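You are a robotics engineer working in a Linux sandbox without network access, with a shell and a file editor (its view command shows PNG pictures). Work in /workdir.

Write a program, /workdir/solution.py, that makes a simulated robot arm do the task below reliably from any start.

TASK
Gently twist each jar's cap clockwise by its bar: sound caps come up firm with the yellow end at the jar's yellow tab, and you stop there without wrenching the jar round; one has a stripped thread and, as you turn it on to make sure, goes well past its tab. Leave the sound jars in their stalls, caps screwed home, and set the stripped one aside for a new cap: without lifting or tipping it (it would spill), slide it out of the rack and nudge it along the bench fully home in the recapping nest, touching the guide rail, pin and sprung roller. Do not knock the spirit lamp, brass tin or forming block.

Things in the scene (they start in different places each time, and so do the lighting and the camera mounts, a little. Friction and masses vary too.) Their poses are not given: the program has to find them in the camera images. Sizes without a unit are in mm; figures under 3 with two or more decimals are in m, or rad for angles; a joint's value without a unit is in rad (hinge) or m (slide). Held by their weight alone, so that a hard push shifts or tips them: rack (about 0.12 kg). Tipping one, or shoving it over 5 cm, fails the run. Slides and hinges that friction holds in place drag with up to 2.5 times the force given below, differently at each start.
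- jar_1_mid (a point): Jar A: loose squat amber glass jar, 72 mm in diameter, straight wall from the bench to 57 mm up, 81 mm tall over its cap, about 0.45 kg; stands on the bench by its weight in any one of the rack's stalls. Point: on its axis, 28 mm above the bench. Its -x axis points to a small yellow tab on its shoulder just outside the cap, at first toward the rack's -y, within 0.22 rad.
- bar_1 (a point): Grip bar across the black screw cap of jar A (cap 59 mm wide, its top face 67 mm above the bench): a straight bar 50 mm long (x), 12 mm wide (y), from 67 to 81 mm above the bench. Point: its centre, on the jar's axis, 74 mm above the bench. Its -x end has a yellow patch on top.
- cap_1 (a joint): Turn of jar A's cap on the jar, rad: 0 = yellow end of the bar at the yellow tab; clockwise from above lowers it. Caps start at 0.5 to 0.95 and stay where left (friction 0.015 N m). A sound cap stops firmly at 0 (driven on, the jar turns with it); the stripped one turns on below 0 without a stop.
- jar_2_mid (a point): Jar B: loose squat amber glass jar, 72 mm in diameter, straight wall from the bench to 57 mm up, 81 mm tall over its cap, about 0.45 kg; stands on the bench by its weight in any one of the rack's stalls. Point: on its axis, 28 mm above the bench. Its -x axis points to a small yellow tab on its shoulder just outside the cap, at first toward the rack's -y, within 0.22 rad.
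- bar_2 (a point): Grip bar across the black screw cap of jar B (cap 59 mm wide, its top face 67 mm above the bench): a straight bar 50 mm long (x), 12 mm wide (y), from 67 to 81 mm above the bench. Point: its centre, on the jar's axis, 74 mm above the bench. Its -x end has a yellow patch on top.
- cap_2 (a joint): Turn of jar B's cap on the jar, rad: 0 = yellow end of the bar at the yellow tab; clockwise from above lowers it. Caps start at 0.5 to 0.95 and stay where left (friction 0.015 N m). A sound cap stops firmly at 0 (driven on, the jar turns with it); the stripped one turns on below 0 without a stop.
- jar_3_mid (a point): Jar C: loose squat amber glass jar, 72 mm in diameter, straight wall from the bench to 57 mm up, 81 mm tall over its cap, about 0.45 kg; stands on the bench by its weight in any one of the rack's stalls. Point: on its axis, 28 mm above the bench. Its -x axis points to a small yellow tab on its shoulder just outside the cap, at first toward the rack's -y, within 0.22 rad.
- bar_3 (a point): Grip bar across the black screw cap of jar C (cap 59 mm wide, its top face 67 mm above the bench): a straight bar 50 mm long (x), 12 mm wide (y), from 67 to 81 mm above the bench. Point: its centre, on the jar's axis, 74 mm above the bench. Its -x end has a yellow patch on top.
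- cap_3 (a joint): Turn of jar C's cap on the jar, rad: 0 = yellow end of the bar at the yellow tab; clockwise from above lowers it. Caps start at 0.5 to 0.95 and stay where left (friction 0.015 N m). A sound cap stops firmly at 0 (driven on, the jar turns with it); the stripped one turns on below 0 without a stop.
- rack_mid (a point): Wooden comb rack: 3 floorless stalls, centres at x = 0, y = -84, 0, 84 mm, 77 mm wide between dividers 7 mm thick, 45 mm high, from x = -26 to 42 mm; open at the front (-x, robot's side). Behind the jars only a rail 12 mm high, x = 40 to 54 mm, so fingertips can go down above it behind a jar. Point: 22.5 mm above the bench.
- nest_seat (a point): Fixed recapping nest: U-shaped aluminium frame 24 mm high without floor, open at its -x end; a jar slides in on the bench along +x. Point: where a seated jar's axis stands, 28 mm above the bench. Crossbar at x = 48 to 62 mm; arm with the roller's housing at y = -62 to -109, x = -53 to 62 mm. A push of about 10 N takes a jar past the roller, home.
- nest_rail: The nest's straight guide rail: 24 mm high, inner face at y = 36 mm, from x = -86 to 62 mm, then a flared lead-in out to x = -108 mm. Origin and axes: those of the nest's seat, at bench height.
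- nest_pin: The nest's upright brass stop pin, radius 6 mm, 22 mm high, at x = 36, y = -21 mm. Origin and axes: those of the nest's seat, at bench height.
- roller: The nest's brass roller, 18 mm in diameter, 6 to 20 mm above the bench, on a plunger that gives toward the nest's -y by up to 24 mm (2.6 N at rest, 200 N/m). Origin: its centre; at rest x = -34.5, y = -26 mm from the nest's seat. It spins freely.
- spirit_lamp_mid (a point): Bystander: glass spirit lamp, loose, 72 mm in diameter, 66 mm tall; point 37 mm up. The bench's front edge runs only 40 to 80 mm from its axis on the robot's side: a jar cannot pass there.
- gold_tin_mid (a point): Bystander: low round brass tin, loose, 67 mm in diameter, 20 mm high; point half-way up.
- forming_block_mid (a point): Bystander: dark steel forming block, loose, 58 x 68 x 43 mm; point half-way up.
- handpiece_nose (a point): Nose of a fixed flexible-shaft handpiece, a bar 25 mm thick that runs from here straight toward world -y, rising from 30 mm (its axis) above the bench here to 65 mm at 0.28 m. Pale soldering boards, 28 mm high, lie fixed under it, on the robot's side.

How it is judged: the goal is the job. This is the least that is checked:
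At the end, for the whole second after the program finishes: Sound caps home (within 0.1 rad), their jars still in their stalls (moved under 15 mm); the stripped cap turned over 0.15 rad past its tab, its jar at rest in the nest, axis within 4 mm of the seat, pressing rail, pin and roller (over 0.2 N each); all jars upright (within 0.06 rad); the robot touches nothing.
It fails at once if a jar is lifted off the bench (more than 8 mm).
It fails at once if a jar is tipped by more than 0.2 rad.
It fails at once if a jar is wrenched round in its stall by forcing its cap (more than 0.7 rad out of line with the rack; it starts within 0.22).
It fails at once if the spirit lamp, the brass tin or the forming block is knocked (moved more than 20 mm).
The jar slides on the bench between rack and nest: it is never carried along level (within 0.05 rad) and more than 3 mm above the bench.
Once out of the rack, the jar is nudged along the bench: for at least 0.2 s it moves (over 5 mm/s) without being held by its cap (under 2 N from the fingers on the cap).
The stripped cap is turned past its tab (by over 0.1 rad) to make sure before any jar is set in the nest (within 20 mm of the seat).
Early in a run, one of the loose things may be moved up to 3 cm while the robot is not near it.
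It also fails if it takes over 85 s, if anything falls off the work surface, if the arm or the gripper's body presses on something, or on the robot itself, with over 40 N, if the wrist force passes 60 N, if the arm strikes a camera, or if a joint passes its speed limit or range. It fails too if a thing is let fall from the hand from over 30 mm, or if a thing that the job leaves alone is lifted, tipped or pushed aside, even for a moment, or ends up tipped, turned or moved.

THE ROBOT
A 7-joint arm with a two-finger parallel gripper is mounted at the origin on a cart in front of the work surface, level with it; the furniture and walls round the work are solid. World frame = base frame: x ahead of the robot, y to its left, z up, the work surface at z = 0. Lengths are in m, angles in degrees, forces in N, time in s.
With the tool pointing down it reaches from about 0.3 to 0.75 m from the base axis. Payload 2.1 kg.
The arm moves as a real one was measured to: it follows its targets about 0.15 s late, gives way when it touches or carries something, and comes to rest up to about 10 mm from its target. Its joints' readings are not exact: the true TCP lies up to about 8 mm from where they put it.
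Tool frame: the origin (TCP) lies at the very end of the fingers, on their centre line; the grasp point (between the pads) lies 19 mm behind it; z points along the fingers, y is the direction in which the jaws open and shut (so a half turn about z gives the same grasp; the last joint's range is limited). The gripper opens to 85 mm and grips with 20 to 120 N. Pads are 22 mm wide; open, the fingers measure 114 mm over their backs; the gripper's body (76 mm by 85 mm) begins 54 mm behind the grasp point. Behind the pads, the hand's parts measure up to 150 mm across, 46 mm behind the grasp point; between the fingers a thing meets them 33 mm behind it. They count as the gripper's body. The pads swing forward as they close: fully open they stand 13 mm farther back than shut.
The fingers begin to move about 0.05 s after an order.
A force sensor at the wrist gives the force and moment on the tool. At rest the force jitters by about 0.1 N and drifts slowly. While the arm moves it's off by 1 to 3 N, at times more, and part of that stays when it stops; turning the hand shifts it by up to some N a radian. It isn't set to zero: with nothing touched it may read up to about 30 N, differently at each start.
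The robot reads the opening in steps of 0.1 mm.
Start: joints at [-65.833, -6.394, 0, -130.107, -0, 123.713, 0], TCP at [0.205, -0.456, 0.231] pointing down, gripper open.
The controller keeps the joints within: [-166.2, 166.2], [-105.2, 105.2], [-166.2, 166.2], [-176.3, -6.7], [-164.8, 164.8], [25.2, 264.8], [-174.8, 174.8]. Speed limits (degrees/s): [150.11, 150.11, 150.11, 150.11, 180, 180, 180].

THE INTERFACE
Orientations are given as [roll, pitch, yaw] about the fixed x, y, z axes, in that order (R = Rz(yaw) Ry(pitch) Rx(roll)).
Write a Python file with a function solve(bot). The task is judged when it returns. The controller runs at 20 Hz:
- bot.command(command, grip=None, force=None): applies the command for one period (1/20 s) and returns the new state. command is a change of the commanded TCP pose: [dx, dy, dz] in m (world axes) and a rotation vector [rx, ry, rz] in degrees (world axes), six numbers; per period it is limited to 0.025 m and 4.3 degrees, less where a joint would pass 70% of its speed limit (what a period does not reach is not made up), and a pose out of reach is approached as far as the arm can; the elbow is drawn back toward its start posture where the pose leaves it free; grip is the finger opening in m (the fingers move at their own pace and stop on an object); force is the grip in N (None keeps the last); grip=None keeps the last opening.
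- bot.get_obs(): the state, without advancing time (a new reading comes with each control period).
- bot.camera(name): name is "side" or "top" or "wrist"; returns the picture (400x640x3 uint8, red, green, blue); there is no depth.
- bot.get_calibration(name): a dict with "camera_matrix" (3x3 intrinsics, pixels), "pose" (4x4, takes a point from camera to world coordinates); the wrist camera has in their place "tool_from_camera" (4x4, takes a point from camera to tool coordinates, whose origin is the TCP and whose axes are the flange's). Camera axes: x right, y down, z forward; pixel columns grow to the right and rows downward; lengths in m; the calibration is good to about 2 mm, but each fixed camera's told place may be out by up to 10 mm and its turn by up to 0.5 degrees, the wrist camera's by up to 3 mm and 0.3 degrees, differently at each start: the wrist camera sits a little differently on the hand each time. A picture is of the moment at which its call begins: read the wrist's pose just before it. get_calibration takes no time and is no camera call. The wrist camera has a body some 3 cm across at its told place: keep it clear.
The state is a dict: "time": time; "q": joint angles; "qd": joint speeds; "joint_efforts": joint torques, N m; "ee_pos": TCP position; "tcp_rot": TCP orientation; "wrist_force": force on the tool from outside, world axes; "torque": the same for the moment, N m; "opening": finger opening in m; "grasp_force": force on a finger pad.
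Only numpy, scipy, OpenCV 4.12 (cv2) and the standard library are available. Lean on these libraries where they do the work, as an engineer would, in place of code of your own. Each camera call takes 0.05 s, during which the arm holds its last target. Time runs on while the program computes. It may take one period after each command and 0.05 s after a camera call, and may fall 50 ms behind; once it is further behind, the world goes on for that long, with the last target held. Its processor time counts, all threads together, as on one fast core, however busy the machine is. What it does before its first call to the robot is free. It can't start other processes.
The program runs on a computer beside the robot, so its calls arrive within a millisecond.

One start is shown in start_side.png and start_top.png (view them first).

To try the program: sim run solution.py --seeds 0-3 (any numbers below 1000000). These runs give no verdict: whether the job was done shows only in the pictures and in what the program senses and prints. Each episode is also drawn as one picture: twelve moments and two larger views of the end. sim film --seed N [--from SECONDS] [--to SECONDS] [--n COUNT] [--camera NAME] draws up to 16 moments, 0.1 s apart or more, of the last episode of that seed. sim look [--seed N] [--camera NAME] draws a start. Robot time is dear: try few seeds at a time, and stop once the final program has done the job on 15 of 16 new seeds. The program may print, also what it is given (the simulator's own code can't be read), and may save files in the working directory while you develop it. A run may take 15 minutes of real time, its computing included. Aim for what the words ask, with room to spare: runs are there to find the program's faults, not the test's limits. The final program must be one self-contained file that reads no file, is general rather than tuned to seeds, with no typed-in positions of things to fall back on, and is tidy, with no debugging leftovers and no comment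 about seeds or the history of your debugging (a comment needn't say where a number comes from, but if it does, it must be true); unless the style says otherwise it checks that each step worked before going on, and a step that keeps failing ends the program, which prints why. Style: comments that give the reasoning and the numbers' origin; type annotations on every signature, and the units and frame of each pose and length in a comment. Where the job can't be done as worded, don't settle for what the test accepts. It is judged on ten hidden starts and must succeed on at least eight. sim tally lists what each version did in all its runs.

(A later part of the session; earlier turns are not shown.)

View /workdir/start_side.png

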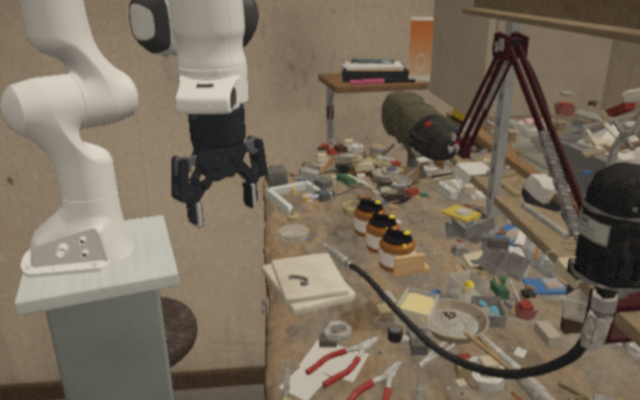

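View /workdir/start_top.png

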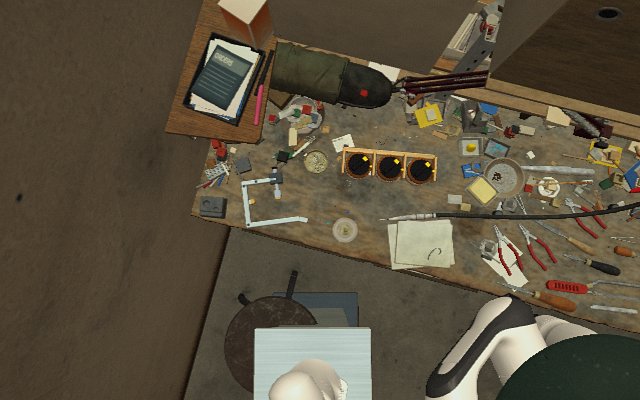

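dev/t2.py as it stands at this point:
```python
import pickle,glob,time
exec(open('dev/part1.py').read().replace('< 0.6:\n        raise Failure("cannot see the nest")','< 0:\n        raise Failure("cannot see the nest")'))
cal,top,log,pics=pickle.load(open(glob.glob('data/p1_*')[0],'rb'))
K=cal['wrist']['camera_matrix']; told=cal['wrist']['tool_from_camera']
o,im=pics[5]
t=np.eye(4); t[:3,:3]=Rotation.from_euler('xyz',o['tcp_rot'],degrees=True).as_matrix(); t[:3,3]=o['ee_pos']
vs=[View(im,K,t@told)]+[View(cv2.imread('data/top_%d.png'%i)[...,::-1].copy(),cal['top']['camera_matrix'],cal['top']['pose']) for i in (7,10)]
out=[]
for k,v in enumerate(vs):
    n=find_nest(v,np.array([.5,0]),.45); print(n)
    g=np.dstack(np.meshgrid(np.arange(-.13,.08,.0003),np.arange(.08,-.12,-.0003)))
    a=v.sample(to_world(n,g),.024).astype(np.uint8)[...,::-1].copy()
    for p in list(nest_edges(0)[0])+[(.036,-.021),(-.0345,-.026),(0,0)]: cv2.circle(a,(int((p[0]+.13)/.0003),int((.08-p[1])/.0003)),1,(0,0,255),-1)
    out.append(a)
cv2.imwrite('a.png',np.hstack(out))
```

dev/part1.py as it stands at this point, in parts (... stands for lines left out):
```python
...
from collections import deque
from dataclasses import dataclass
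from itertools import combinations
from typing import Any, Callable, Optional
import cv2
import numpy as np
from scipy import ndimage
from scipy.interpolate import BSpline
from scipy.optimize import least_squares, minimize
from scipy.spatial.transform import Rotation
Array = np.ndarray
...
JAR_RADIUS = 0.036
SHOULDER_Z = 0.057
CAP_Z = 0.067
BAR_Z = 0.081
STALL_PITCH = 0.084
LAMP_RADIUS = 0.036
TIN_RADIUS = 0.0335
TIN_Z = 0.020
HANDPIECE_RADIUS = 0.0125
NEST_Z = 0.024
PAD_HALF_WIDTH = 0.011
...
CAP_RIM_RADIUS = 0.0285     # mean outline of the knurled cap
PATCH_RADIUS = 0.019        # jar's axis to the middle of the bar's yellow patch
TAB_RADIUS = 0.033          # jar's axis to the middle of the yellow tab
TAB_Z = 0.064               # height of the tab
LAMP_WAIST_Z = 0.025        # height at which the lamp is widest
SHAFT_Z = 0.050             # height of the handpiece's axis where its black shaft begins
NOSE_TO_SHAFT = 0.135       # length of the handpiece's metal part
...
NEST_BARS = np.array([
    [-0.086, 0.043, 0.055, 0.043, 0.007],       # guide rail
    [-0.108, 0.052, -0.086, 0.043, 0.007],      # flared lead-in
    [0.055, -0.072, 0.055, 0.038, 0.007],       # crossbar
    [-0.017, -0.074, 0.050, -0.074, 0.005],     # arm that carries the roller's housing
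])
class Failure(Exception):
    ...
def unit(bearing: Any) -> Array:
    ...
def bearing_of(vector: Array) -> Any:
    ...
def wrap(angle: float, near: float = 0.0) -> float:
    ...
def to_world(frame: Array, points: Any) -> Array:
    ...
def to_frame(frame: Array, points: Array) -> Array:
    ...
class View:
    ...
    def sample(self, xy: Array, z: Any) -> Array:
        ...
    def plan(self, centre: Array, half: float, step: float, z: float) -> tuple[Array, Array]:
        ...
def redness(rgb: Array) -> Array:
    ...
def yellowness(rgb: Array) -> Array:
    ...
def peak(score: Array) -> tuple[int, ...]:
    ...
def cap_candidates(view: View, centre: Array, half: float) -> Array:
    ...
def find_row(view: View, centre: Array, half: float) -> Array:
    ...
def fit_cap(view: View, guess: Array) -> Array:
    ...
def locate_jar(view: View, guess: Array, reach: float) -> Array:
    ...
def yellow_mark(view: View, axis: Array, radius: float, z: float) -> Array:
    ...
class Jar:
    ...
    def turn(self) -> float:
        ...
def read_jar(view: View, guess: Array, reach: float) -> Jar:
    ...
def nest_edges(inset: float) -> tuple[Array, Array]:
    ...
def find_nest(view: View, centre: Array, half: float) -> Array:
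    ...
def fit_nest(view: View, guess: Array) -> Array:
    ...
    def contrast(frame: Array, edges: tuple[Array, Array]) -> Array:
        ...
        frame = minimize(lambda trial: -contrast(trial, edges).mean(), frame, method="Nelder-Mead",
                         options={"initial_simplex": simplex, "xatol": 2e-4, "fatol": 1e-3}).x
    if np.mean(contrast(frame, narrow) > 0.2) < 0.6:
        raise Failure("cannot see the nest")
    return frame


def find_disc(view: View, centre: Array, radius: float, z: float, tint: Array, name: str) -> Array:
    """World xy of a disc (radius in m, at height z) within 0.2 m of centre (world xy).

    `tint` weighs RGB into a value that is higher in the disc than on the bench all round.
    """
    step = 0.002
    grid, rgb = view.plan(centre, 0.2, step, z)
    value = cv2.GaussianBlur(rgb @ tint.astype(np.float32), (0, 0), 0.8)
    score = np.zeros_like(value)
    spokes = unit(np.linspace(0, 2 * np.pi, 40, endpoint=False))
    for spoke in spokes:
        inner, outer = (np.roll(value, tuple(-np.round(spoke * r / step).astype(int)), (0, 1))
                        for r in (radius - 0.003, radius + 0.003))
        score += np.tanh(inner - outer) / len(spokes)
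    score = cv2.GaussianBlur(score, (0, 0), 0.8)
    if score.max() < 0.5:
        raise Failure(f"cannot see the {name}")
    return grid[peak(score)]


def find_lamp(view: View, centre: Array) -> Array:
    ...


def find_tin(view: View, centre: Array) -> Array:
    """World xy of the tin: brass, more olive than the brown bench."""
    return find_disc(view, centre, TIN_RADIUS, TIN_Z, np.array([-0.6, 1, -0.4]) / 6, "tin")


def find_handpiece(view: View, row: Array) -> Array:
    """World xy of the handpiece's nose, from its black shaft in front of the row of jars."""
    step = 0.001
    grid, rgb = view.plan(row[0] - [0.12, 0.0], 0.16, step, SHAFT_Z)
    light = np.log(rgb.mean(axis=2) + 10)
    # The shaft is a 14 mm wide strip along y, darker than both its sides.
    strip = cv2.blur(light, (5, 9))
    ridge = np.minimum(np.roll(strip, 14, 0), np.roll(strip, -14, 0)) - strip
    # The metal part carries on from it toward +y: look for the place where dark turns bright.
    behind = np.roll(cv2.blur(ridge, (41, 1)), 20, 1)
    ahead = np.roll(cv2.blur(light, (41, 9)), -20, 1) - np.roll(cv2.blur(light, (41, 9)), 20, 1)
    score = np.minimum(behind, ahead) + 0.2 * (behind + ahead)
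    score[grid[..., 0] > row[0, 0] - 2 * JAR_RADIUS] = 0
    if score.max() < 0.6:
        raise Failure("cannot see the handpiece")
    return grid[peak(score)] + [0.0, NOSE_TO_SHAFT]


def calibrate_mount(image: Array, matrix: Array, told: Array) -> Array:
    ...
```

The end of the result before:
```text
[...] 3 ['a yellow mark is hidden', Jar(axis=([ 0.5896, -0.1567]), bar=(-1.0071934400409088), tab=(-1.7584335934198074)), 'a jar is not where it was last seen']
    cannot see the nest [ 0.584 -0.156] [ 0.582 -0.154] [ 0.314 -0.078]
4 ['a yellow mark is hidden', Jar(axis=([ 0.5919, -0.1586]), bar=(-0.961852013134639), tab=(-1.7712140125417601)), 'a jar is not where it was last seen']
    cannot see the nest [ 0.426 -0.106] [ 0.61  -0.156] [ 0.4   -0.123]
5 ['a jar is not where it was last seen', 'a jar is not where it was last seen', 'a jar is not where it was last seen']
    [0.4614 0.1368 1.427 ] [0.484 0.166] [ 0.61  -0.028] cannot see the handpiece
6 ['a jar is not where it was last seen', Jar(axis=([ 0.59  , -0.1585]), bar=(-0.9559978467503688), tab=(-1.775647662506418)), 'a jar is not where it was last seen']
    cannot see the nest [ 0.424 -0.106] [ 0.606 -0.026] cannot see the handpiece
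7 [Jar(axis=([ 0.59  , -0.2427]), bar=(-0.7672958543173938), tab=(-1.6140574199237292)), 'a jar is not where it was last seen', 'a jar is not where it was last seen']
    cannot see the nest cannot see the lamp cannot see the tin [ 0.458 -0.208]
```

```bash
cd /workdir; python3 - <<'E'
s=open('dev/part1.py').read()
a=s.index('def find_disc'); b=s.index('def find_handpiece')
s=s[:a]+'''def find_disc(view: View, radius: float, z: float, tint: Array, taken: Array, name: str) -> Array:
    """World xy of a loose disc (radius in m, at height z) within 0.2 m of the camera's foot.

    `tint` weighs RGB into a value that is higher in the disc than on the bench all round.
    `taken` holds the world xy of round things already known, which it cannot overlap.
    """
    step = 0.002
    grid, rgb = view.plan(view.pose[:2, 3], 0.2, step, z)
    value = cv2.GaussianBlur(rgb @ tint.astype(np.float32), (0, 0), 0.8)
    score = np.zeros_like(value)
    spokes = unit(np.linspace(0, 2 * np.pi, 40, endpoint=False))
    for spoke in spokes:
        inner, outer = (np.roll(value, tuple(-np.round(spoke * r / step).astype(int)), (0, 1))
                        for r in (radius - 0.003, radius + 0.003))
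        score += np.tanh(inner - outer) / len(spokes)
    score = cv2.GaussianBlur(score, (0, 0), 0.8)
    score[np.linalg.norm(grid[:, :, None] - taken, axis=3).min(axis=2) < 0.06] = 0
    if score.max() < 0.4:
        raise Failure(f"cannot see the {name}")
    return grid[peak(score)]


def find_lamp(view: View, taken: Array) -> Array:
    """World xy of the lamp: frosted glass, paler and less yellow than the bench."""
    return find_disc(view, LAMP_RADIUS, LAMP_WAIST_Z, np.array([0, -0.5, 1]) / 10, taken, "lamp")


def find_tin(view: View, taken: Array) -> Array:
    """World xy of the tin: brass, more olive than the brown bench."""
    return find_disc(view, TIN_RADIUS, TIN_Z, np.array([-0.6, 1, -0.4]) / 6, taken, "tin")


'''+s[b:]
s=s.replace("score[grid[..., 0] > row[0, 0] - 2 * JAR_RADIUS] = 0","# It lies across the lane from the rack; further out, the bench's edge is also a dark line.\n    score[np.abs(grid[..., 0] - grid[..., 0].mean()) > 0.05] = 0")
open('dev/part1.py','w').write(s)
E
cat > dev/part2.py <<'E'

# ================================= Arm ==================================
# A hand pose is [x, y, z, yaw, tilt]: the TCP (m, world), the bearing of the tool's x axis
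# and the lean of the fingers from straight down toward the tool's -x, the camera's side (rad).

PERIOD = 0.05
LAG = 0.16              # s by which the arm trails its targets (fitted to a logged run)
TRIM_GAIN = 0.22        # share of the tracking error taken up per period; stable with that lag
PRESS_GAIN = 6e-5       # m of height given per period for each N of excess pressure
TRIM_LIMIT = np.array([0.02, 0.02, 0.02, 0.06, 0.06, 0.06])     # m and rad
TOP_SPEED = np.array([0.3, 0.3, 0.2, 1.3, 0.6])                 # m/s and rad/s, per pose entry
CLEAR_Z = 0.105         # fingertip height that clears the bars despite 8 mm of reading error


def rotation_of(pose: Array) -> Rotation:
    """Tool-to-world rotation of a hand pose."""
    return Rotation.from_euler("xyz", [np.pi, pose[4], pose[3]])


def eased(elapsed: float, cruise: float, ramp: float = 0.3) -> float:
    """Share done of a move that takes `cruise` s at full speed, with `ramp` s speed ramps."""
    def area(t: float) -> float:
        return 0.0 if t < 0 else t * t / (2 * ramp) if t < ramp else t - ramp / 2
    return (area(elapsed) - area(elapsed - cruise)) / cruise


class Arm:
    """Pose control with an integral trim, as joint friction leaves the arm ~5 mm off target."""

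    def __init__(self, bot: Any) -> None:
        self.bot = bot
        self.obs = bot.get_obs()
        self.z_error = 0.0              # m by which the reported TCP height is too high
        self.target = np.append(self.position, [np.radians(self.obs["tcp_rot"][2]), 0.0])
        self.sent = self.position, self.rotation
        self.trim = np.zeros(6)         # added to the target: m and rotation vector, world
        self.history = deque([(self.time, self.target)], maxlen=12)
        self.wrenches = deque([self.raw_wrench], maxlen=3)
        self.zero = self.raw_wrench
        calibration = bot.get_calibration("wrist")
        self.matrix = np.array(calibration["camera_matrix"])
        self.mount = np.array(calibration["tool_from_camera"])

    @property
    def time(self) -> float:
        return self.obs["time"]

    @property
    def position(self) -> Array:
        """Measured TCP, m, world."""
        return np.asarray(self.obs["ee_pos"]) - [0, 0, self.z_error]

    @property
    def rotation(self) -> Rotation:
        """Measured tool-to-world rotation."""
        return Rotation.from_euler("xyz", self.obs["tcp_rot"], degrees=True)

    @property
    def raw_wrench(self) -> Array:
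        return np.concatenate([self.obs["wrist_force"], self.obs["torque"]])

    @property
    def wrench(self) -> Array:
        """Force (N) and moment (N m) on the tool since the last tare; smoothed, world axes."""
        return np.mean(self.wrenches, axis=0) - self.zero

    def tare(self) -> None:
        self.zero = np.mean(self.wrenches, axis=0)

    def step(self, pose: Array, grip: Optional[float] = None, press: Optional[float] = None) -> None:
        """Aim at a hand pose for one period; with `press` (N), bear down that hard instead of
        holding the height.  `grip` is the finger opening, m."""
        times, poses = zip(*self.history)
        due = np.array([np.interp(self.time - LAG, times, entry) for entry in np.transpose(poses)])
        change = TRIM_GAIN * np.append(due[:3] - self.position,
                                       (rotation_of(due) * self.rotation.inv()).as_rotvec())
        if press is not None:
            change[2] = PRESS_GAIN * (self.wrench[2] - press)
        self.trim = np.clip(self.trim + change, -TRIM_LIMIT, TRIM_LIMIT)

        # Orders are increments, kept inside the controller's limits so that none is lost.
        shift = pose[:3] + self.trim[:3] + [0, 0, self.z_error] - self.sent[0]
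        turn = (Rotation.from_rotvec(self.trim[3:]) * rotation_of(pose)
                * self.sent[1].inv()).as_rotvec(degrees=True)
        shift *= 0.024 / max(np.linalg.norm(shift), 0.024)
        turn *= 4.2 / max(np.linalg.norm(turn), 4.2)
        self.obs = self.bot.command(np.append(shift, turn), grip=grip, force=GRIP_FORCE)
        self.sent = self.sent[0] + shift, Rotation.from_rotvec(turn, degrees=True) * self.sent[1]
        self.target = pose.copy()
        self.history.append((self.time, self.target))
        self.wrenches.append(self.raw_wrench)

    def move(self, goal: Array, speed: Any = TOP_SPEED, grip: Optional[float] = None,
             press: Optional[float] = None, stop: Optional[Callable[[], bool]] = None) -> bool:
        """Go straight to a hand pose; False if `stop` ended the move early."""
        start = self.target
        cruise = max(np.max(np.abs(goal - start) / speed), 0.1)
        for tick in range(1, int(np.ceil((cruise + 0.3) / PERIOD)) + 1):
            self.step(start + (goal - start) * eased(tick * PERIOD, cruise), grip, press)
            if stop is not None and stop():
                return False
        return True

    def hold(self, seconds: float, grip: Optional[float] = None, press: Optional[float] = None) -> None:
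        for _ in range(round(seconds / PERIOD)):
            self.step(self.target, grip, press)

    def settle(self, tolerance: float) -> None:
        """Wait, for a second at most, until the TCP is within `tolerance` (m) of its target."""
        self.hold(0.15)
        for _ in range(17):
            if np.linalg.norm(self.position - self.target[:3]) < tolerance:
                break
            self.step(self.target)

    def at_height(self, z: float) -> Array:
        """The present target with the fingertips at height z (m)."""
        return np.concatenate([self.target[:2], [z], self.target[3:]])

    def rebase_height(self, true_z: float) -> None:
        """Learn that the TCP is now at height true_z (m), without moving the arm."""
        excess = self.position[2] - true_z
        self.z_error += excess
        self.target = self.at_height(self.target[2] - excess)
        self.history = deque([(self.time, self.target)], maxlen=12)

    def look(self) -> View:
        """A wrist picture, placed by the hand pose read just before it."""
        self.obs = self.bot.get_obs()
        tool = np.eye(4)
        tool[:3, :3], tool[:3, 3] = self.rotation.as_matrix(), self.position
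        return View(self.bot.camera("wrist"), self.matrix, tool @ self.mount)

    def look_from(self, xy: Array, z: float, yaw: float, grip: Optional[float] = None) -> View:
        """A picture with the camera over xy (m, world), fingertips at z, tool at yaw (rad)."""
        tcp = xy - rotation_of(np.array([0, 0, 0, yaw, 0])).apply(self.mount[:3, 3])[:2]
        self.move(np.array([*tcp, z, yaw, 0]), grip=grip)
        self.hold(0.25)
        return self.look()


# ================================= Caps =================================

GRIP_FORCE = 20.0       # N, the gripper's least: ample for a cap that drags 0.04 N m at most
STRADDLE = 0.032        # opening that leaves 10 mm either side of the bar yet stays over the cap
GRIP_Z = CAP_Z + 0.003  # fingertip height on the bar
PRESS = 4.0             # N down on a held jar, so that it never leaves the bench
HOME = 0.06             # rad from the tab that counts as home (0.1 is allowed)
WELL_PAST = 0.35        # rad past the tab that proves a stripped thread (0.15 is asked)
FIRM_TORQUE = 0.06      # N m above the running torque; the sensor jitters by 0.007
JAR_TURNED = 0.06       # rad by which the tab must follow the hand to show a stop without torque


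def yaw_for(bar: float, xy: Array) -> float:
    """Tool yaw (rad) that puts the camera over the yellow end of a bar at bearing `bar`.

    The last joint stands at about (bearing of xy - yaw) and ends at -174.8 degrees.  Where that
    cuts the yaw short, the closing pads turn the cap the last few degrees, clockwise.
    """
    return min(wrap(bar + np.pi, np.pi / 2), bearing_of(xy) + np.radians(167))


def inspect(arm: Arm, guess: Array, yaw: float, reach: float) -> Jar:
    """Measure the jar near guess (world xy) from close by, with the fingers out of the way."""
    for _ in range(2):
        view = arm.look_from(guess - 0.03 * unit(yaw), CLEAR_Z, yaw, STRADDLE)
        seen = locate_jar(view, guess, reach)
        if np.linalg.norm(seen - guess) < 0.015:
            break
        guess = seen        # it has been moved: look again from the proper place
    return read_jar(view, seen, 0.01)


def take_bar(arm: Arm, jar: Jar, yaw: float, feel_height: bool = False) -> None:
    """Grip a jar's bar with the tool at `yaw` (rad); optionally learn the TCP's true height."""
    arm.move(np.array([*jar.axis, BAR_Z + 0.014, yaw, 0]), grip=STRADDLE)
    arm.settle(0.0015)
    arm.tare()

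    def touching() -> bool:
        return arm.wrench[2] > 2.5

    if feel_height:
        # The reported height may be 8 mm out and the bar is only 14 mm tall: feel for the cap.
        if arm.move(arm.at_height(CAP_Z - 0.014), speed=0.018, stop=touching):
            raise Failure("the fingertips found no cap")
        if abs(arm.position[2] - CAP_Z) > 0.011:
            raise Failure("the fingertips met something other than the cap")
        arm.rebase_height(CAP_Z)
        arm.move(arm.at_height(GRIP_Z))
    elif not arm.move(arm.at_height(GRIP_Z), speed=0.06, stop=lambda: arm.wrench[2] > 6):
        raise Failure("the fingers landed on something beside the bar")
    arm.settle(0.001)
    arm.tare()
    for _ in range(20):
        before = arm.obs["opening"]
        arm.step(arm.target, grip=0.0)
        if before < 0.016 and before - arm.obs["opening"] < 0.0002:
            break
    if not 0.008 < arm.obs["opening"] < 0.016:
        raise Failure("the fingers did not close on the 12 mm bar")


def let_go(arm: Arm) -> None:
    """Open the fingers and rise clear of the jars."""
    arm.hold(0.3, grip=STRADDLE)
    if arm.obs["opening"] < 0.018:
        raise Failure("the fingers did not open")
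    arm.move(arm.at_height(CLEAR_Z))


def read_held_jar(arm: Arm) -> Jar:
    """Measure the jar in the hand: the bar lies along the tool's x axis, yellow end at -x."""
    view = arm.look()
    bar = bearing_of(-arm.rotation.as_matrix()[:2, 0])
    axis = yellow_mark(view, arm.position[:2], PATCH_RADIUS, BAR_Z) - PATCH_RADIUS * unit(bar)
    return Jar(axis, bar, bearing_of(yellow_mark(view, axis, TAB_RADIUS, TAB_Z) - axis))


def twist(arm: Arm, jar: Jar) -> None:
    """Turn the held cap clockwise until it comes up firm at the tab or is well past it."""
    pose = arm.target.copy()
    pose[3] = min(pose[3], wrap(jar.tab + np.pi, pose[3]) + 0.16)
    arm.move(pose, speed=0.6, press=PRESS)

    # Creep through the tab, so that the arm's lag carries a sound jar round by little.
    first, running, last_time = read_held_jar(arm), [], arm.time
    now = first
    while now.turn > -WELL_PAST:
        rate = 0.16 if now.turn > -0.12 else 0.4        # rad/s
        pose[3] -= rate * (arm.time - last_time)
        last_time = arm.time
        arm.step(pose, press=PRESS)
        now = read_held_jar(arm)
        if now.turn > HOME or not running:
            running.append(arm.wrench[5])
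        firm = arm.wrench[5] - np.mean(running) > FIRM_TORQUE
        dragged = wrap(first.tab - now.tab)
        if abs(now.turn) < HOME and (firm or dragged > JAR_TURNED):
            break
        if dragged > 0.2 or wrap(first.bar - arm.target[3] - np.pi) > 0.9:
            raise Failure("a cap binds away from its tab")
    # Drop what the arm still had to catch up.
    pose[3] = wrap(now.bar + np.pi, pose[3])
    arm.step(pose, press=PRESS)


def test_cap(arm: Arm, jar: Jar, feel_height: bool) -> Jar:
    """Screw one cap home or past its tab; returns the jar as seen after letting go."""
    jar = inspect(arm, jar.axis, yaw_for(jar.bar, jar.axis), 0.04)
    for _ in range(2):
        take_bar(arm, jar, yaw_for(jar.bar, jar.axis), feel_height)
        twist(arm, jar)
        let_go(arm)
        jar = inspect(arm, jar.axis, arm.target[3], 0.02)
        if abs(jar.turn) < HOME or jar.turn < 0.1 - WELL_PAST:
            return jar
        feel_height = False
    raise Failure(f"a cap stays {jar.turn:.2f} rad from its tab")


# ================================ Route =================================

FORK = 0.030            # opening for nudging: two contacts 25 degrees either side cradle the jar
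LEAN = np.radians(15)   # leaning back keeps the knuckles off the cap; only the tips touch
LANE_Z = 0.024          # fingertip height: no tipping, yet the hand's wide part is above the caps
SEAT_Z = 0.012          # lower for the hard push, level with the roller
MOUTH = np.array([-0.082, -0.003])      # m, nest frame: beside the rail, just short of the roller


@dataclass
class Scene:
    """What the nudged jar has to pass."""
    rack: Array     # frame [x, y, yaw], world
    nest: Array     # frame [x, y, yaw], world
    sound: Array    # world xy of the two sound jars
    lamp: Array     # world xy
    tin: Array      # world xy
    nose: Array     # world xy of the handpiece's nose

    def obstacles(self) -> Array:
        """Capsules: x0, y0, x1, y1 (world), radius and the berth to give them (all m)."""
        rows = [[*xy, *xy, JAR_RADIUS, 0.005] for xy in self.sound]
        rows += [[*self.lamp, *self.lamp, LAMP_RADIUS, 0.008],
                 [*self.tin, *self.tin, TIN_RADIUS, 0.008],
                 [*self.nose, *(self.nose - [0, 0.28]), HANDPIECE_RADIUS, 0.003]]
        for y in STALL_PITCH * np.array([-1.5, -0.5, 0.5, 1.5]):        # dividers
            rows.append([*to_world(self.rack, [[-0.024, y], [0.042, y]]).ravel(), 0.0035, 0.005])
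        for *ends, radius in [*NEST_BARS[:2],
                              [-0.0345, -0.026, -0.0345, -0.062, 0.009],    # roller and plunger
                              [-0.0345, -0.080, -0.0345, -0.100, 0.026]]:   # their housing
            rows.append([*to_world(self.nest, np.reshape(ends, (2, 2))).ravel(), radius, 0.003])
        return np.array(rows)


def clearances(points: Array, radius: float, capsules: Array) -> Array:
    """Gaps (m) between discs at `points` (world xy) and each capsule: points x capsules."""
    along = capsules[:, 2:4] - capsules[:, :2]
    offset = points[:, None] - capsules[:, :2]
    share = np.clip((offset * along).sum(axis=2) / ((along ** 2).sum(axis=1) + 1e-12), 0, 1)
    return np.linalg.norm(offset - share[..., None] * along, axis=2) - capsules[:, 4] - radius


def plan_route(scene: Scene, start: Array, in_stall: bool) -> tuple[Array, Array]:
    """Smooth way from start (world xy) to the nest's mouth: jar positions (m) and headings (rad).

    For a jar still in its stall the route begins wherever straight out of it suits best.
    """
    capsules = scene.obstacles()
    out, goal = -unit(scene.rack[2]), to_world(scene.nest, MOUTH)
    count = 8
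    knots = np.concatenate([[0] * 3, np.linspace(0, 1, count - 2), [1] * 3])
    spline, ticks = BSpline(knots, np.eye(count), 3), np.linspace(0, 1, 70)
    basis, slope = spline(ticks), spline(ticks, 1)

    def shape(free: Array) -> tuple[Array, Array]:
        control = np.vstack([start + out * free[0] * in_stall, free[1:].reshape(-1, 2), goal])
        return basis @ control, np.unwrap(bearing_of(slope @ control))

    def gaps(points: Array, headings: Array) -> Array:
        # Two discs 54 mm behind the jar's axis stand for the fingers, up to the caps' height.
        behind, side = points - 0.054 * unit(headings), 0.020 * unit(headings + np.pi / 2)
        return np.vstack([clearances(points, JAR_RADIUS, capsules),
                          clearances(np.vstack([behind + side, behind - side]), 0.015, capsules)])

    def costs(free: Array) -> Array:
        points, headings = shape(free)
        steps = np.linalg.norm(np.diff(points, axis=0), axis=1) + 1e-6
        nearness = np.logaddexp(0, 1 - gaps(points, headings) / capsules[:, 5])
        return np.concatenate([1.5 * np.linalg.norm(nearness, axis=1),
                               np.diff(headings) / np.sqrt(steps),      # bending
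                               500 * steps / np.sqrt(len(steps)) * 0.5,  # short, evenly spaced
                               [3 * wrap(headings[-1] - scene.nest[2]), 100 * (free[0] - 0.075)]])

    # First guess: keep to the rack's side of the lamp, as no jar can pass on the other.
    corners = [start + out * 0.075 * in_stall, goal]
    past_lamp = scene.lamp - out * (LAMP_RADIUS + JAR_RADIUS + 0.015)
    if (past_lamp - corners[0]) @ (goal - corners[0]) > 0:
        corners.insert(1, past_lamp)
    run = np.cumsum([0, *np.linalg.norm(np.diff(corners, axis=0), axis=1)])
    spots = np.convolve(knots[1:-1], np.ones(3) / 3, "valid")[1:-1] * run[-1]
    guess = np.column_stack([np.interp(spots, run, axis) for axis in np.transpose(corners)])
    points, headings = shape(least_squares(costs, np.append(0.075, guess), x_scale=0.01,
                                           ftol=1e-3, max_nfev=40).x)
    tightest = gaps(points, headings).min()
    if tightest < -0.004:       # more than the pictures can be wrong by
        raise Failure(f"no way to the nest: the lane is {-1000 * tightest:.0f} mm too narrow")
    return points, headings


# =============================== Nudging ================================

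def nudge_pose(jar: Array, heading: float, opening: float, z: float, gap: float = 0.0) -> Array:
    """Hand pose with the fingertips `gap` (m) behind a jar (world xy) to be pushed at `heading`.

    The tool's x axis points backward, which puts the camera over the jar.
    """
    reach = np.sqrt(JAR_RADIUS ** 2 - (opening / 2) ** 2) + PAD_HALF_WIDTH * np.cos(LEAN) + gap
    return np.array([*(jar - reach * unit(heading)), z, wrap(heading + np.pi, -np.pi / 2), LEAN])


def slide_out(arm: Arm, scene: Scene, jar: Jar) -> Array:
    """Draw the jar out of its stall by the bar, bearing down on it; returns its world xy."""
    yaw = wrap(jar.bar, -np.pi / 2)
    jar.axis = locate_jar(arm.look_from(jar.axis - 0.03 * unit(yaw), CLEAR_Z, yaw, STRADDLE),
                          jar.axis, 0.02)
    lane = plan_route(scene, jar.axis, in_stall=True)[0][0]
    take_bar(arm, jar, yaw)
    arm.hold(0.3, press=PRESS)
    free = arm.move(np.append(lane, arm.target[2:]), speed=0.045, press=PRESS,
                    stop=lambda: np.linalg.norm(arm.wrench[:2]) > 15)
    arm.hold(0.4, press=PRESS)
    let_go(arm)
    if not free:
        raise Failure("the jar sticks on its way out of the rack")
    return lane


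def back_off(arm: Arm, distance: float) -> None:
    """Draw the nudging fingers straight back by `distance` (m), so as not to drag the jar up."""
    arm.move(arm.target + np.append(distance * unit(arm.target[3]), [0, 0, 0]), speed=0.05)


def follow(arm: Arm, points: Array, headings: Array) -> tuple[Array, bool]:
    """Nudge the jar along a route; returns where it was last seen (world xy) and if it arrived."""
    poses = np.array([nudge_pose(points[0], headings[0], FORK, LANE_Z, gap=0.008)]
                     + [nudge_pose(xy, heading, FORK, LANE_Z) for xy, heading in zip(points, headings)])
    moves = np.diff(poses, axis=0)
    times = np.cumsum([0, *np.maximum(np.linalg.norm(moves[:, :2], axis=1) / 0.05,
                                      np.abs(moves[:, 3]) / 0.5)])      # 50 mm/s, 0.5 rad/s
    cradle = np.linalg.norm(points[0] - poses[1, :2])
    began = last_look = arm.time
    jar, share = points[0], 0.0
    while share < 1 - 1e-9:
        share = eased(arm.time + PERIOD - began, times[-1])
        arm.step(np.array([np.interp(share * times[-1], times, entry) for entry in poses.T]))
        if np.linalg.norm(arm.wrench[:2]) > 15:
            back_off(arm, 0.005)
            raise Failure("the jar is blocked on its way to the nest")
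        if arm.time - last_look > 0.5:
            view, last_look = arm.look(), arm.time
            expected = arm.position[:2] + cradle * unit(bearing_of(-arm.rotation.as_matrix()[:2, 0]))
            jar = locate_jar(view, expected, 0.03)
            if np.linalg.norm(jar - expected) > 0.010:      # it is rolling off one finger
                return jar, False
    arm.hold(0.3)
    jar = locate_jar(arm.look(), points[-1], 0.03)
    return jar, np.linalg.norm(jar - points[-1]) < 0.010


def nudge_to_nest(arm: Arm, scene: Scene, jar: Array) -> Array:
    """Nudge the jar from the lane (world xy) into the nest's mouth; returns its world xy."""
    for _ in range(3):
        heading = plan_route(scene, jar, in_stall=False)[1][0]
        arm.move(nudge_pose(jar, heading, FORK, CLEAR_Z, gap=0.008), grip=FORK)
        arm.hold(0.2)
        jar = locate_jar(arm.look(), jar, 0.03)
        points, headings = plan_route(scene, jar, in_stall=False)
        arm.move(nudge_pose(jar, headings[0], FORK, BAR_Z + 0.010, gap=0.008))
        arm.settle(0.002)
        arm.tare()
        if not arm.move(arm.at_height(LANE_Z), speed=0.07, stop=lambda: arm.wrench[2] > 5):
            raise Failure("no room for the fingers behind the jar")
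        arm.settle(0.002)
        arm.tare()
        jar, arrived = follow(arm, points, headings)
        back_off(arm, 0.008)
        if arrived:
            return jar
        arm.move(arm.at_height(CLEAR_Z))
    raise Failure("the jar keeps slipping off the fingers")


def seat(arm: Arm, nest: Array, jar: Array) -> None:
    """Push the jar (world xy) past the roller until the pin stops it, and look that it stayed.

    Rail and roller guide the jar from here, so the fingers shut: open, they would hit the roller.
    """
    heading = nest[2]
    side = 0.003        # m, nest frame: the fingers keep a little to the rail's side

    def pushing() -> float:
        return -arm.wrench[:2] @ unit(heading)

    def pose_at(x: float, gap: float = 0.0) -> Array:
        """Hand pose behind a jar at x (m, nest frame)."""
        return nudge_pose(to_world(nest, [x, side]), heading, 0.0, SEAT_Z, gap)

    for _ in range(3):
        # Step round behind the jar first, then shut the fingers, whose middle reaches further.
        start = to_frame(nest, jar)
        arm.move(nudge_pose(jar, heading, 0.0, LANE_Z, gap=0.006), speed=TOP_SPEED / 2, grip=0.0)
        arm.move(nudge_pose(jar, heading, 0.0, SEAT_Z, gap=0.006), speed=0.05)
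        arm.settle(0.002)
        arm.tare()
        if start[0] < -0.012:
            arm.move(pose_at(-0.008), speed=0.03, stop=lambda: pushing() > 28)
        # The roller now helps rather than resists, so a rising force is the pin.
        if pushing() < 28:
            arm.move(pose_at(0.012), speed=0.012, stop=lambda: pushing() > 14)
        arm.hold(0.15)
        back_off(arm, 0.022)
        arm.move(arm.at_height(CLEAR_Z))
        view = arm.look_from(to_world(nest, [-0.01, 0]), 0.17, arm.target[3])
        nest = fit_nest(view, nest)
        jar = locate_jar(view, nest[:2], 0.09)
        if np.linalg.norm(jar - nest[:2]) < 0.003:
            return
        arm.move(nudge_pose(jar, heading, 0.0, CLEAR_Z, gap=0.006))
        arm.settle(0.002)
    raise Failure("the jar does not go home in the nest")


# =============================== The job ================================

def rack_frame(row: Array) -> Array:
    """Rack frame [x, y, yaw] (world) from its three jars' world xy, in order of rising y."""
    return np.append(row.mean(axis=0), bearing_of(row[2] - row[0]) - np.pi / 2)


def survey(arm: Arm, row: Array, stripped: int, nest: Array) -> Scene:
    """Look along the jar's way.  Done after the caps, as things may be moved early on."""
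    rack = rack_frame(row)
    nose = find_handpiece(arm.look_from(to_world(rack, [-0.09, -0.08]), 0.20, rack[2]), row)
    midway = (to_world(rack, [-0.085, STALL_PITCH]) + to_world(nest, MOUTH)) / 2
    view = arm.look_from(midway, 0.24, rack[2] - np.pi / 2)
    taken = np.vstack([row, nest[:2]])
    lamp = find_lamp(view, taken)
    tin = find_tin(view, np.vstack([taken, lamp]))
    view = arm.look_from(to_world(nest, [-0.01, 0]), 0.17, wrap(nest[2] + np.pi, -np.pi / 2))
    return Scene(rack, fit_nest(view, nest), np.delete(row, stripped, axis=0), lamp, tin, nose)


def do_job(arm: Arm) -> None:
    # The top camera, good to some 20 mm, only tells the wrist camera where to look.
    calibration = arm.bot.get_calibration("top")
    top = View(arm.bot.camera("top"), np.array(calibration["camera_matrix"]),
               np.array(calibration["pose"]))
    rack = rack_frame(find_row(top, top.pose[:2, 3], 0.4))
    nest = find_nest(top, top.pose[:2, 3], 0.45)

    # Over the lane the shut fingertips show against bare bench, with the jars beside them.
    view = arm.look_from(to_world(rack, [-0.08, -0.06]), 0.22, rack[2] + np.pi / 2, grip=0.0)
    arm.mount = calibrate_mount(view.image, arm.matrix, arm.mount)
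    view = arm.look()
    jars = [read_jar(view, xy, 0.01) for xy in find_row(view, rack[:2], 0.15)]

    jars = [test_cap(arm, jar, feel_height=index == 0) for index, jar in enumerate(jars)]
    print("caps from their tabs, rad:", [round(float(jar.turn), 2) for jar in jars])
    stripped = [index for index, jar in enumerate(jars) if jar.turn < -HOME]
    if len(stripped) != 1:
        raise Failure(f"{len(stripped)} caps went past their tabs instead of one")

    scene = survey(arm, np.array([jar.axis for jar in jars]), stripped[0], nest)
    jar = slide_out(arm, scene, jars[stripped[0]])
    jar = nudge_to_nest(arm, scene, jar)
    seat(arm, scene.nest, jar)


def solve(bot: Any) -> None:
    arm = Arm(bot)
    try:
        do_job(arm)
        print(f"done after {arm.time:.1f} s")
    except Failure as failure:
        print(f"stopped after {arm.time:.1f} s: {failure}")
        arm.hold(0.4, grip=max(arm.obs["opening"], STRADDLE) if arm.target[2] > SHOULDER_Z else None)
        arm.move(arm.at_height(max(arm.target[2], CLEAR_Z)))
E
cat > dev/t3.py <<'E'
import pickle,glob,time,sys
exec(open('dev/part1.py').read()+open('dev/part2.py').read())
np.set_printoptions(precision=1,suppress=True,linewidth=160)
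cal=pickle.load(open(glob.glob('data/p1_*')[0],'rb'))[0]
out=[]
for i,dl in [(0,0),(1,0),(2,0),(3,0),(7,0),(11,0),(7,(0,.03)),(3,(.02,0)),(4,(.02,.02))]:
    im=cv2.imread('data/top_%d.png'%i)[...,::-1].copy()
    v=View(im,cal['top']['camera_matrix'],cal['top']['pose'])
    row=find_row(v,np.array([.5,0]),.4); n=find_nest(v,np.array([.5,0]),.45)
    l=find_lamp(v,row)+dl; h=find_handpiece(v,row)
    img=np.full((400,640,3),255,np.uint8); P=lambda p:(int((.23-p[1])*1000),int((.70-p[0])*1000))
    for k in range(3):
        sc=Scene(rack_frame(row),n,np.delete(row,k,0),l,np.array([.6,-.03]),h); cap=sc.obstacles()
        if k==0:
          for c in cap: cv2.line(img,P(c[:2]),P(c[2:4]),(150,150,150),int(c[4]*2000))
        t=time.process_time()
        try: p,hd=plan_route(sc,row[k],True)
        except Failure as e: print(i,k,e); continue
        t=time.process_time()-t
        ds=np.linalg.norm(np.diff(p,axis=0),axis=1); g=clearances(p,.036,cap).min(0)*1000
        print(i,k,'t%.2f out %.0f Rmin %.0f h0 %.0f hend %.0f'%(t,np.linalg.norm(p[0]-row[k])*1000,1000/np.abs(np.diff(hd)/ds).max(),np.degrees(hd[0]),np.degrees(hd[-1]-n[2])),'jars',g[:2],'lamp,tin,hp',g[2:5],'div %.1f'%g[5:9].min(),'nest',g[9:])
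        col=[(255,0,0),(0,160,0),(0,0,255)][k]
        cv2.polylines(img,[np.array([P(q) for q in p])],False,col,1); cv2.circle(img,P(p[0]),36,col,1)
    out.append(img)
cv2.imwrite('a.png',np.vstack([np.hstack(out[i:i+3]) for i in (0,3,6)]))
E
OMP_NUM_THREADS=1 python3 dev/t3.py
```

View /workdir/a.png

```text
0 0 t0.13 out 68 Rmin 73 h0 89 hend 6 jars [ 5.5 13.6] lamp,tin,hp [20.3 54.4  5. ] div 8.3 nest [ 3.   3.2  7.8 28.5]
0 1 t0.14 out 76 Rmin 174 h0 90 hend 3 jars [41.2 13. ] lamp,tin,hp [20.3 55.7  6.8] div 16.2 nest [ 3.   3.2  7.8 28.5]
0 2 t0.08 out 69 Rmin 44 h0 130 hend 1 jars [110.4  37.5] lamp,tin,hp [18.6 59.5 60.7] div 21.9 nest [ 3.   3.2  7.8 28.5]
1 0 t0.36 out 76 Rmin 233 h0 91 hend 2 jars [ 6.8 11.8] lamp,tin,hp [16.5 21.5  4.8] div 13.2 nest [ 3.   3.2  7.8 28.5]
1 1 t0.22 out 77 Rmin 147 h0 94 hend -3 jars [41.9 11.3] lamp,tin,hp [16.4 22.2  6.9] div 16.0 nest [ 3.   3.2  7.8 28.5]
1 2 t0.13 out 65 Rmin 69 h0 134 hend -4 jars [110.1  35.8] lamp,tin,hp [18.1 23.8 63.7] div 18.2 nest [ 2.7  2.7  7.8 28.5]
2 0 t0.15 out 67 Rmin 70 h0 89 hend 3 jars [ 2.  12.8] lamp,tin,hp [24.5 36.4  2.7] div 6.2 nest [ 3.   3.2  7.8 28.5]
2 1 t0.26 out 72 Rmin 84 h0 89 hend 6 jars [39.6 12.3] lamp,tin,hp [26.4 33.5  5.6] div 13.3 nest [ 3.   3.2  7.8 28.5]
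2 2 t0.15 out 75 Rmin 69 h0 134 hend 3 jars [110.9  39. ] lamp,tin,hp [20.2 37.3 36.5] div 26.0 nest [ 3.   3.2  7.8 28.5]
3 0 t0.36 out 68 Rmin 105 h0 90 hend 33 jars [2.9 7.6] lamp,tin,hp [12.5 33.1  2.7] div 7.2 nest [ 3.   3.2  7.8 28.5]
3 1 t0.10 out 73 Rmin 105 h0 88 hend 34 jars [36.4  7.4] lamp,tin,hp [11.8 32.8  5.8] div 10.3 nest [ 3.   3.2  7.8 28.4]
3 2 t0.15 out 75 Rmin 172 h0 90 hend 35 jars [112.1  43.5] lamp,tin,hp [16.5 33.6 29.1] div 14.4 nest [ 3.   3.2  7.8 28.3]
7 0 t0.10 out 72 Rmin 193 h0 89 hend 38 jars [10.7 19.6] lamp,tin,hp [19.7 30.4  6.9] div 12.4 nest [ 3.   3.2  7.8 27.8]
7 1 t0.07 out 81 Rmin 222 h0 92 hend 38 jars [43.2 18.1] lamp,tin,hp [20.  30.1  9.7] div 20.3 nest [ 3.   3.2  7.8 27.7]
7 2 t0.17 out 87 Rmin 125 h0 104 hend 39 jars [117.7  51.1] lamp,tin,hp [23.1 26.7 62.5] div 34.7 nest [ 3.   3.2  7.8 27.6]
11 0 t0.36 out 67 Rmin 217 h0 88 hend 26 jars [ 7.2 17.1] lamp,tin,hp [20.2 75.2  4.9] div 9.1 nest [ 3.   3.2  7.8 28.5]
11 1 t0.12 out 78 Rmin 246 h0 89 hend 28 jars [42.3 16.2] lamp,tin,hp [20.4 73.5  8.1] div 18.1 nest [ 3.   3.2  7.8 28.5]
11 2 t0.19 out 76 Rmin 76 h0 131 hend 23 jars [113.8  42.8] lamp,tin,hp [18.3 79.  54. ] div 27.2 nest [ 3.   3.2  7.8 28.5]
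7 0 t0.06 out 72 Rmin 177 h0 88 hend 47 jars [10.6 18.3] lamp,tin,hp [16.6 25.5  7. ] div 12.7 nest [ 3.   3.2  7.8 23.7]
7 1 t0.08 out 81 Rmin 186 h0 90 hend 49 jars [43.1 16.9] lamp,tin,hp [16.7 25.5  9.8] div 19.9 nest [ 3.   3.2  7.8 23.4]
7 2 t0.13 out 73 Rmin 90 h0 133 hend 49 jars [111.5  41. ] lamp,tin,hp [15.4 22.7 69.3] div 25.3 nest [ 3.   3.2  7.8 23.3]
3 0 t0.27 out 68 Rmin 89 h0 88 hend 39 jars [2.4 3.5] lamp,tin,hp [ 0.8 21.9  3.6] div 6.5 nest [ 3.   3.2  7.8 27.6]
3 1 t0.34 out 72 Rmin 98 h0 87 hend 42 jars [36.1  2.9] lamp,tin,hp [ 0.2 23.9  6.2] div 9.8 nest [ 3.   3.2  7.8 27. ]
3 2 t0.17 out 69 Rmin 97 h0 83 hend 42 jars [110.   39.9] lamp,tin,hp [ 5.3 22.1 32.8] div 6.7 nest [ 3.   3.2  7.8 26.9]
4 0 t0.07 out 75 Rmin 149 h0 88 hend 36 jars [10.7 16. ] lamp,tin,hp [17.4 45.3  8.5] div 15.0 nest [ 3.   3.2  7.8 28.2]
4 1 t0.07 out 80 Rmin 147 h0 89 hend 38 jars [45.6 14.4] lamp,tin,hp [17.2 45.6 12.1] div 19.4 nest [ 3.   3.2  7.8 27.9]
4 2 t0.11 out 80 Rmin 198 h0 90 hend 37 jars [116.4  44. ] lamp,tin,hp [22.2 41.7 55. ] div 20.9 nest [ 3.   3.2  7.8 28. ]
```

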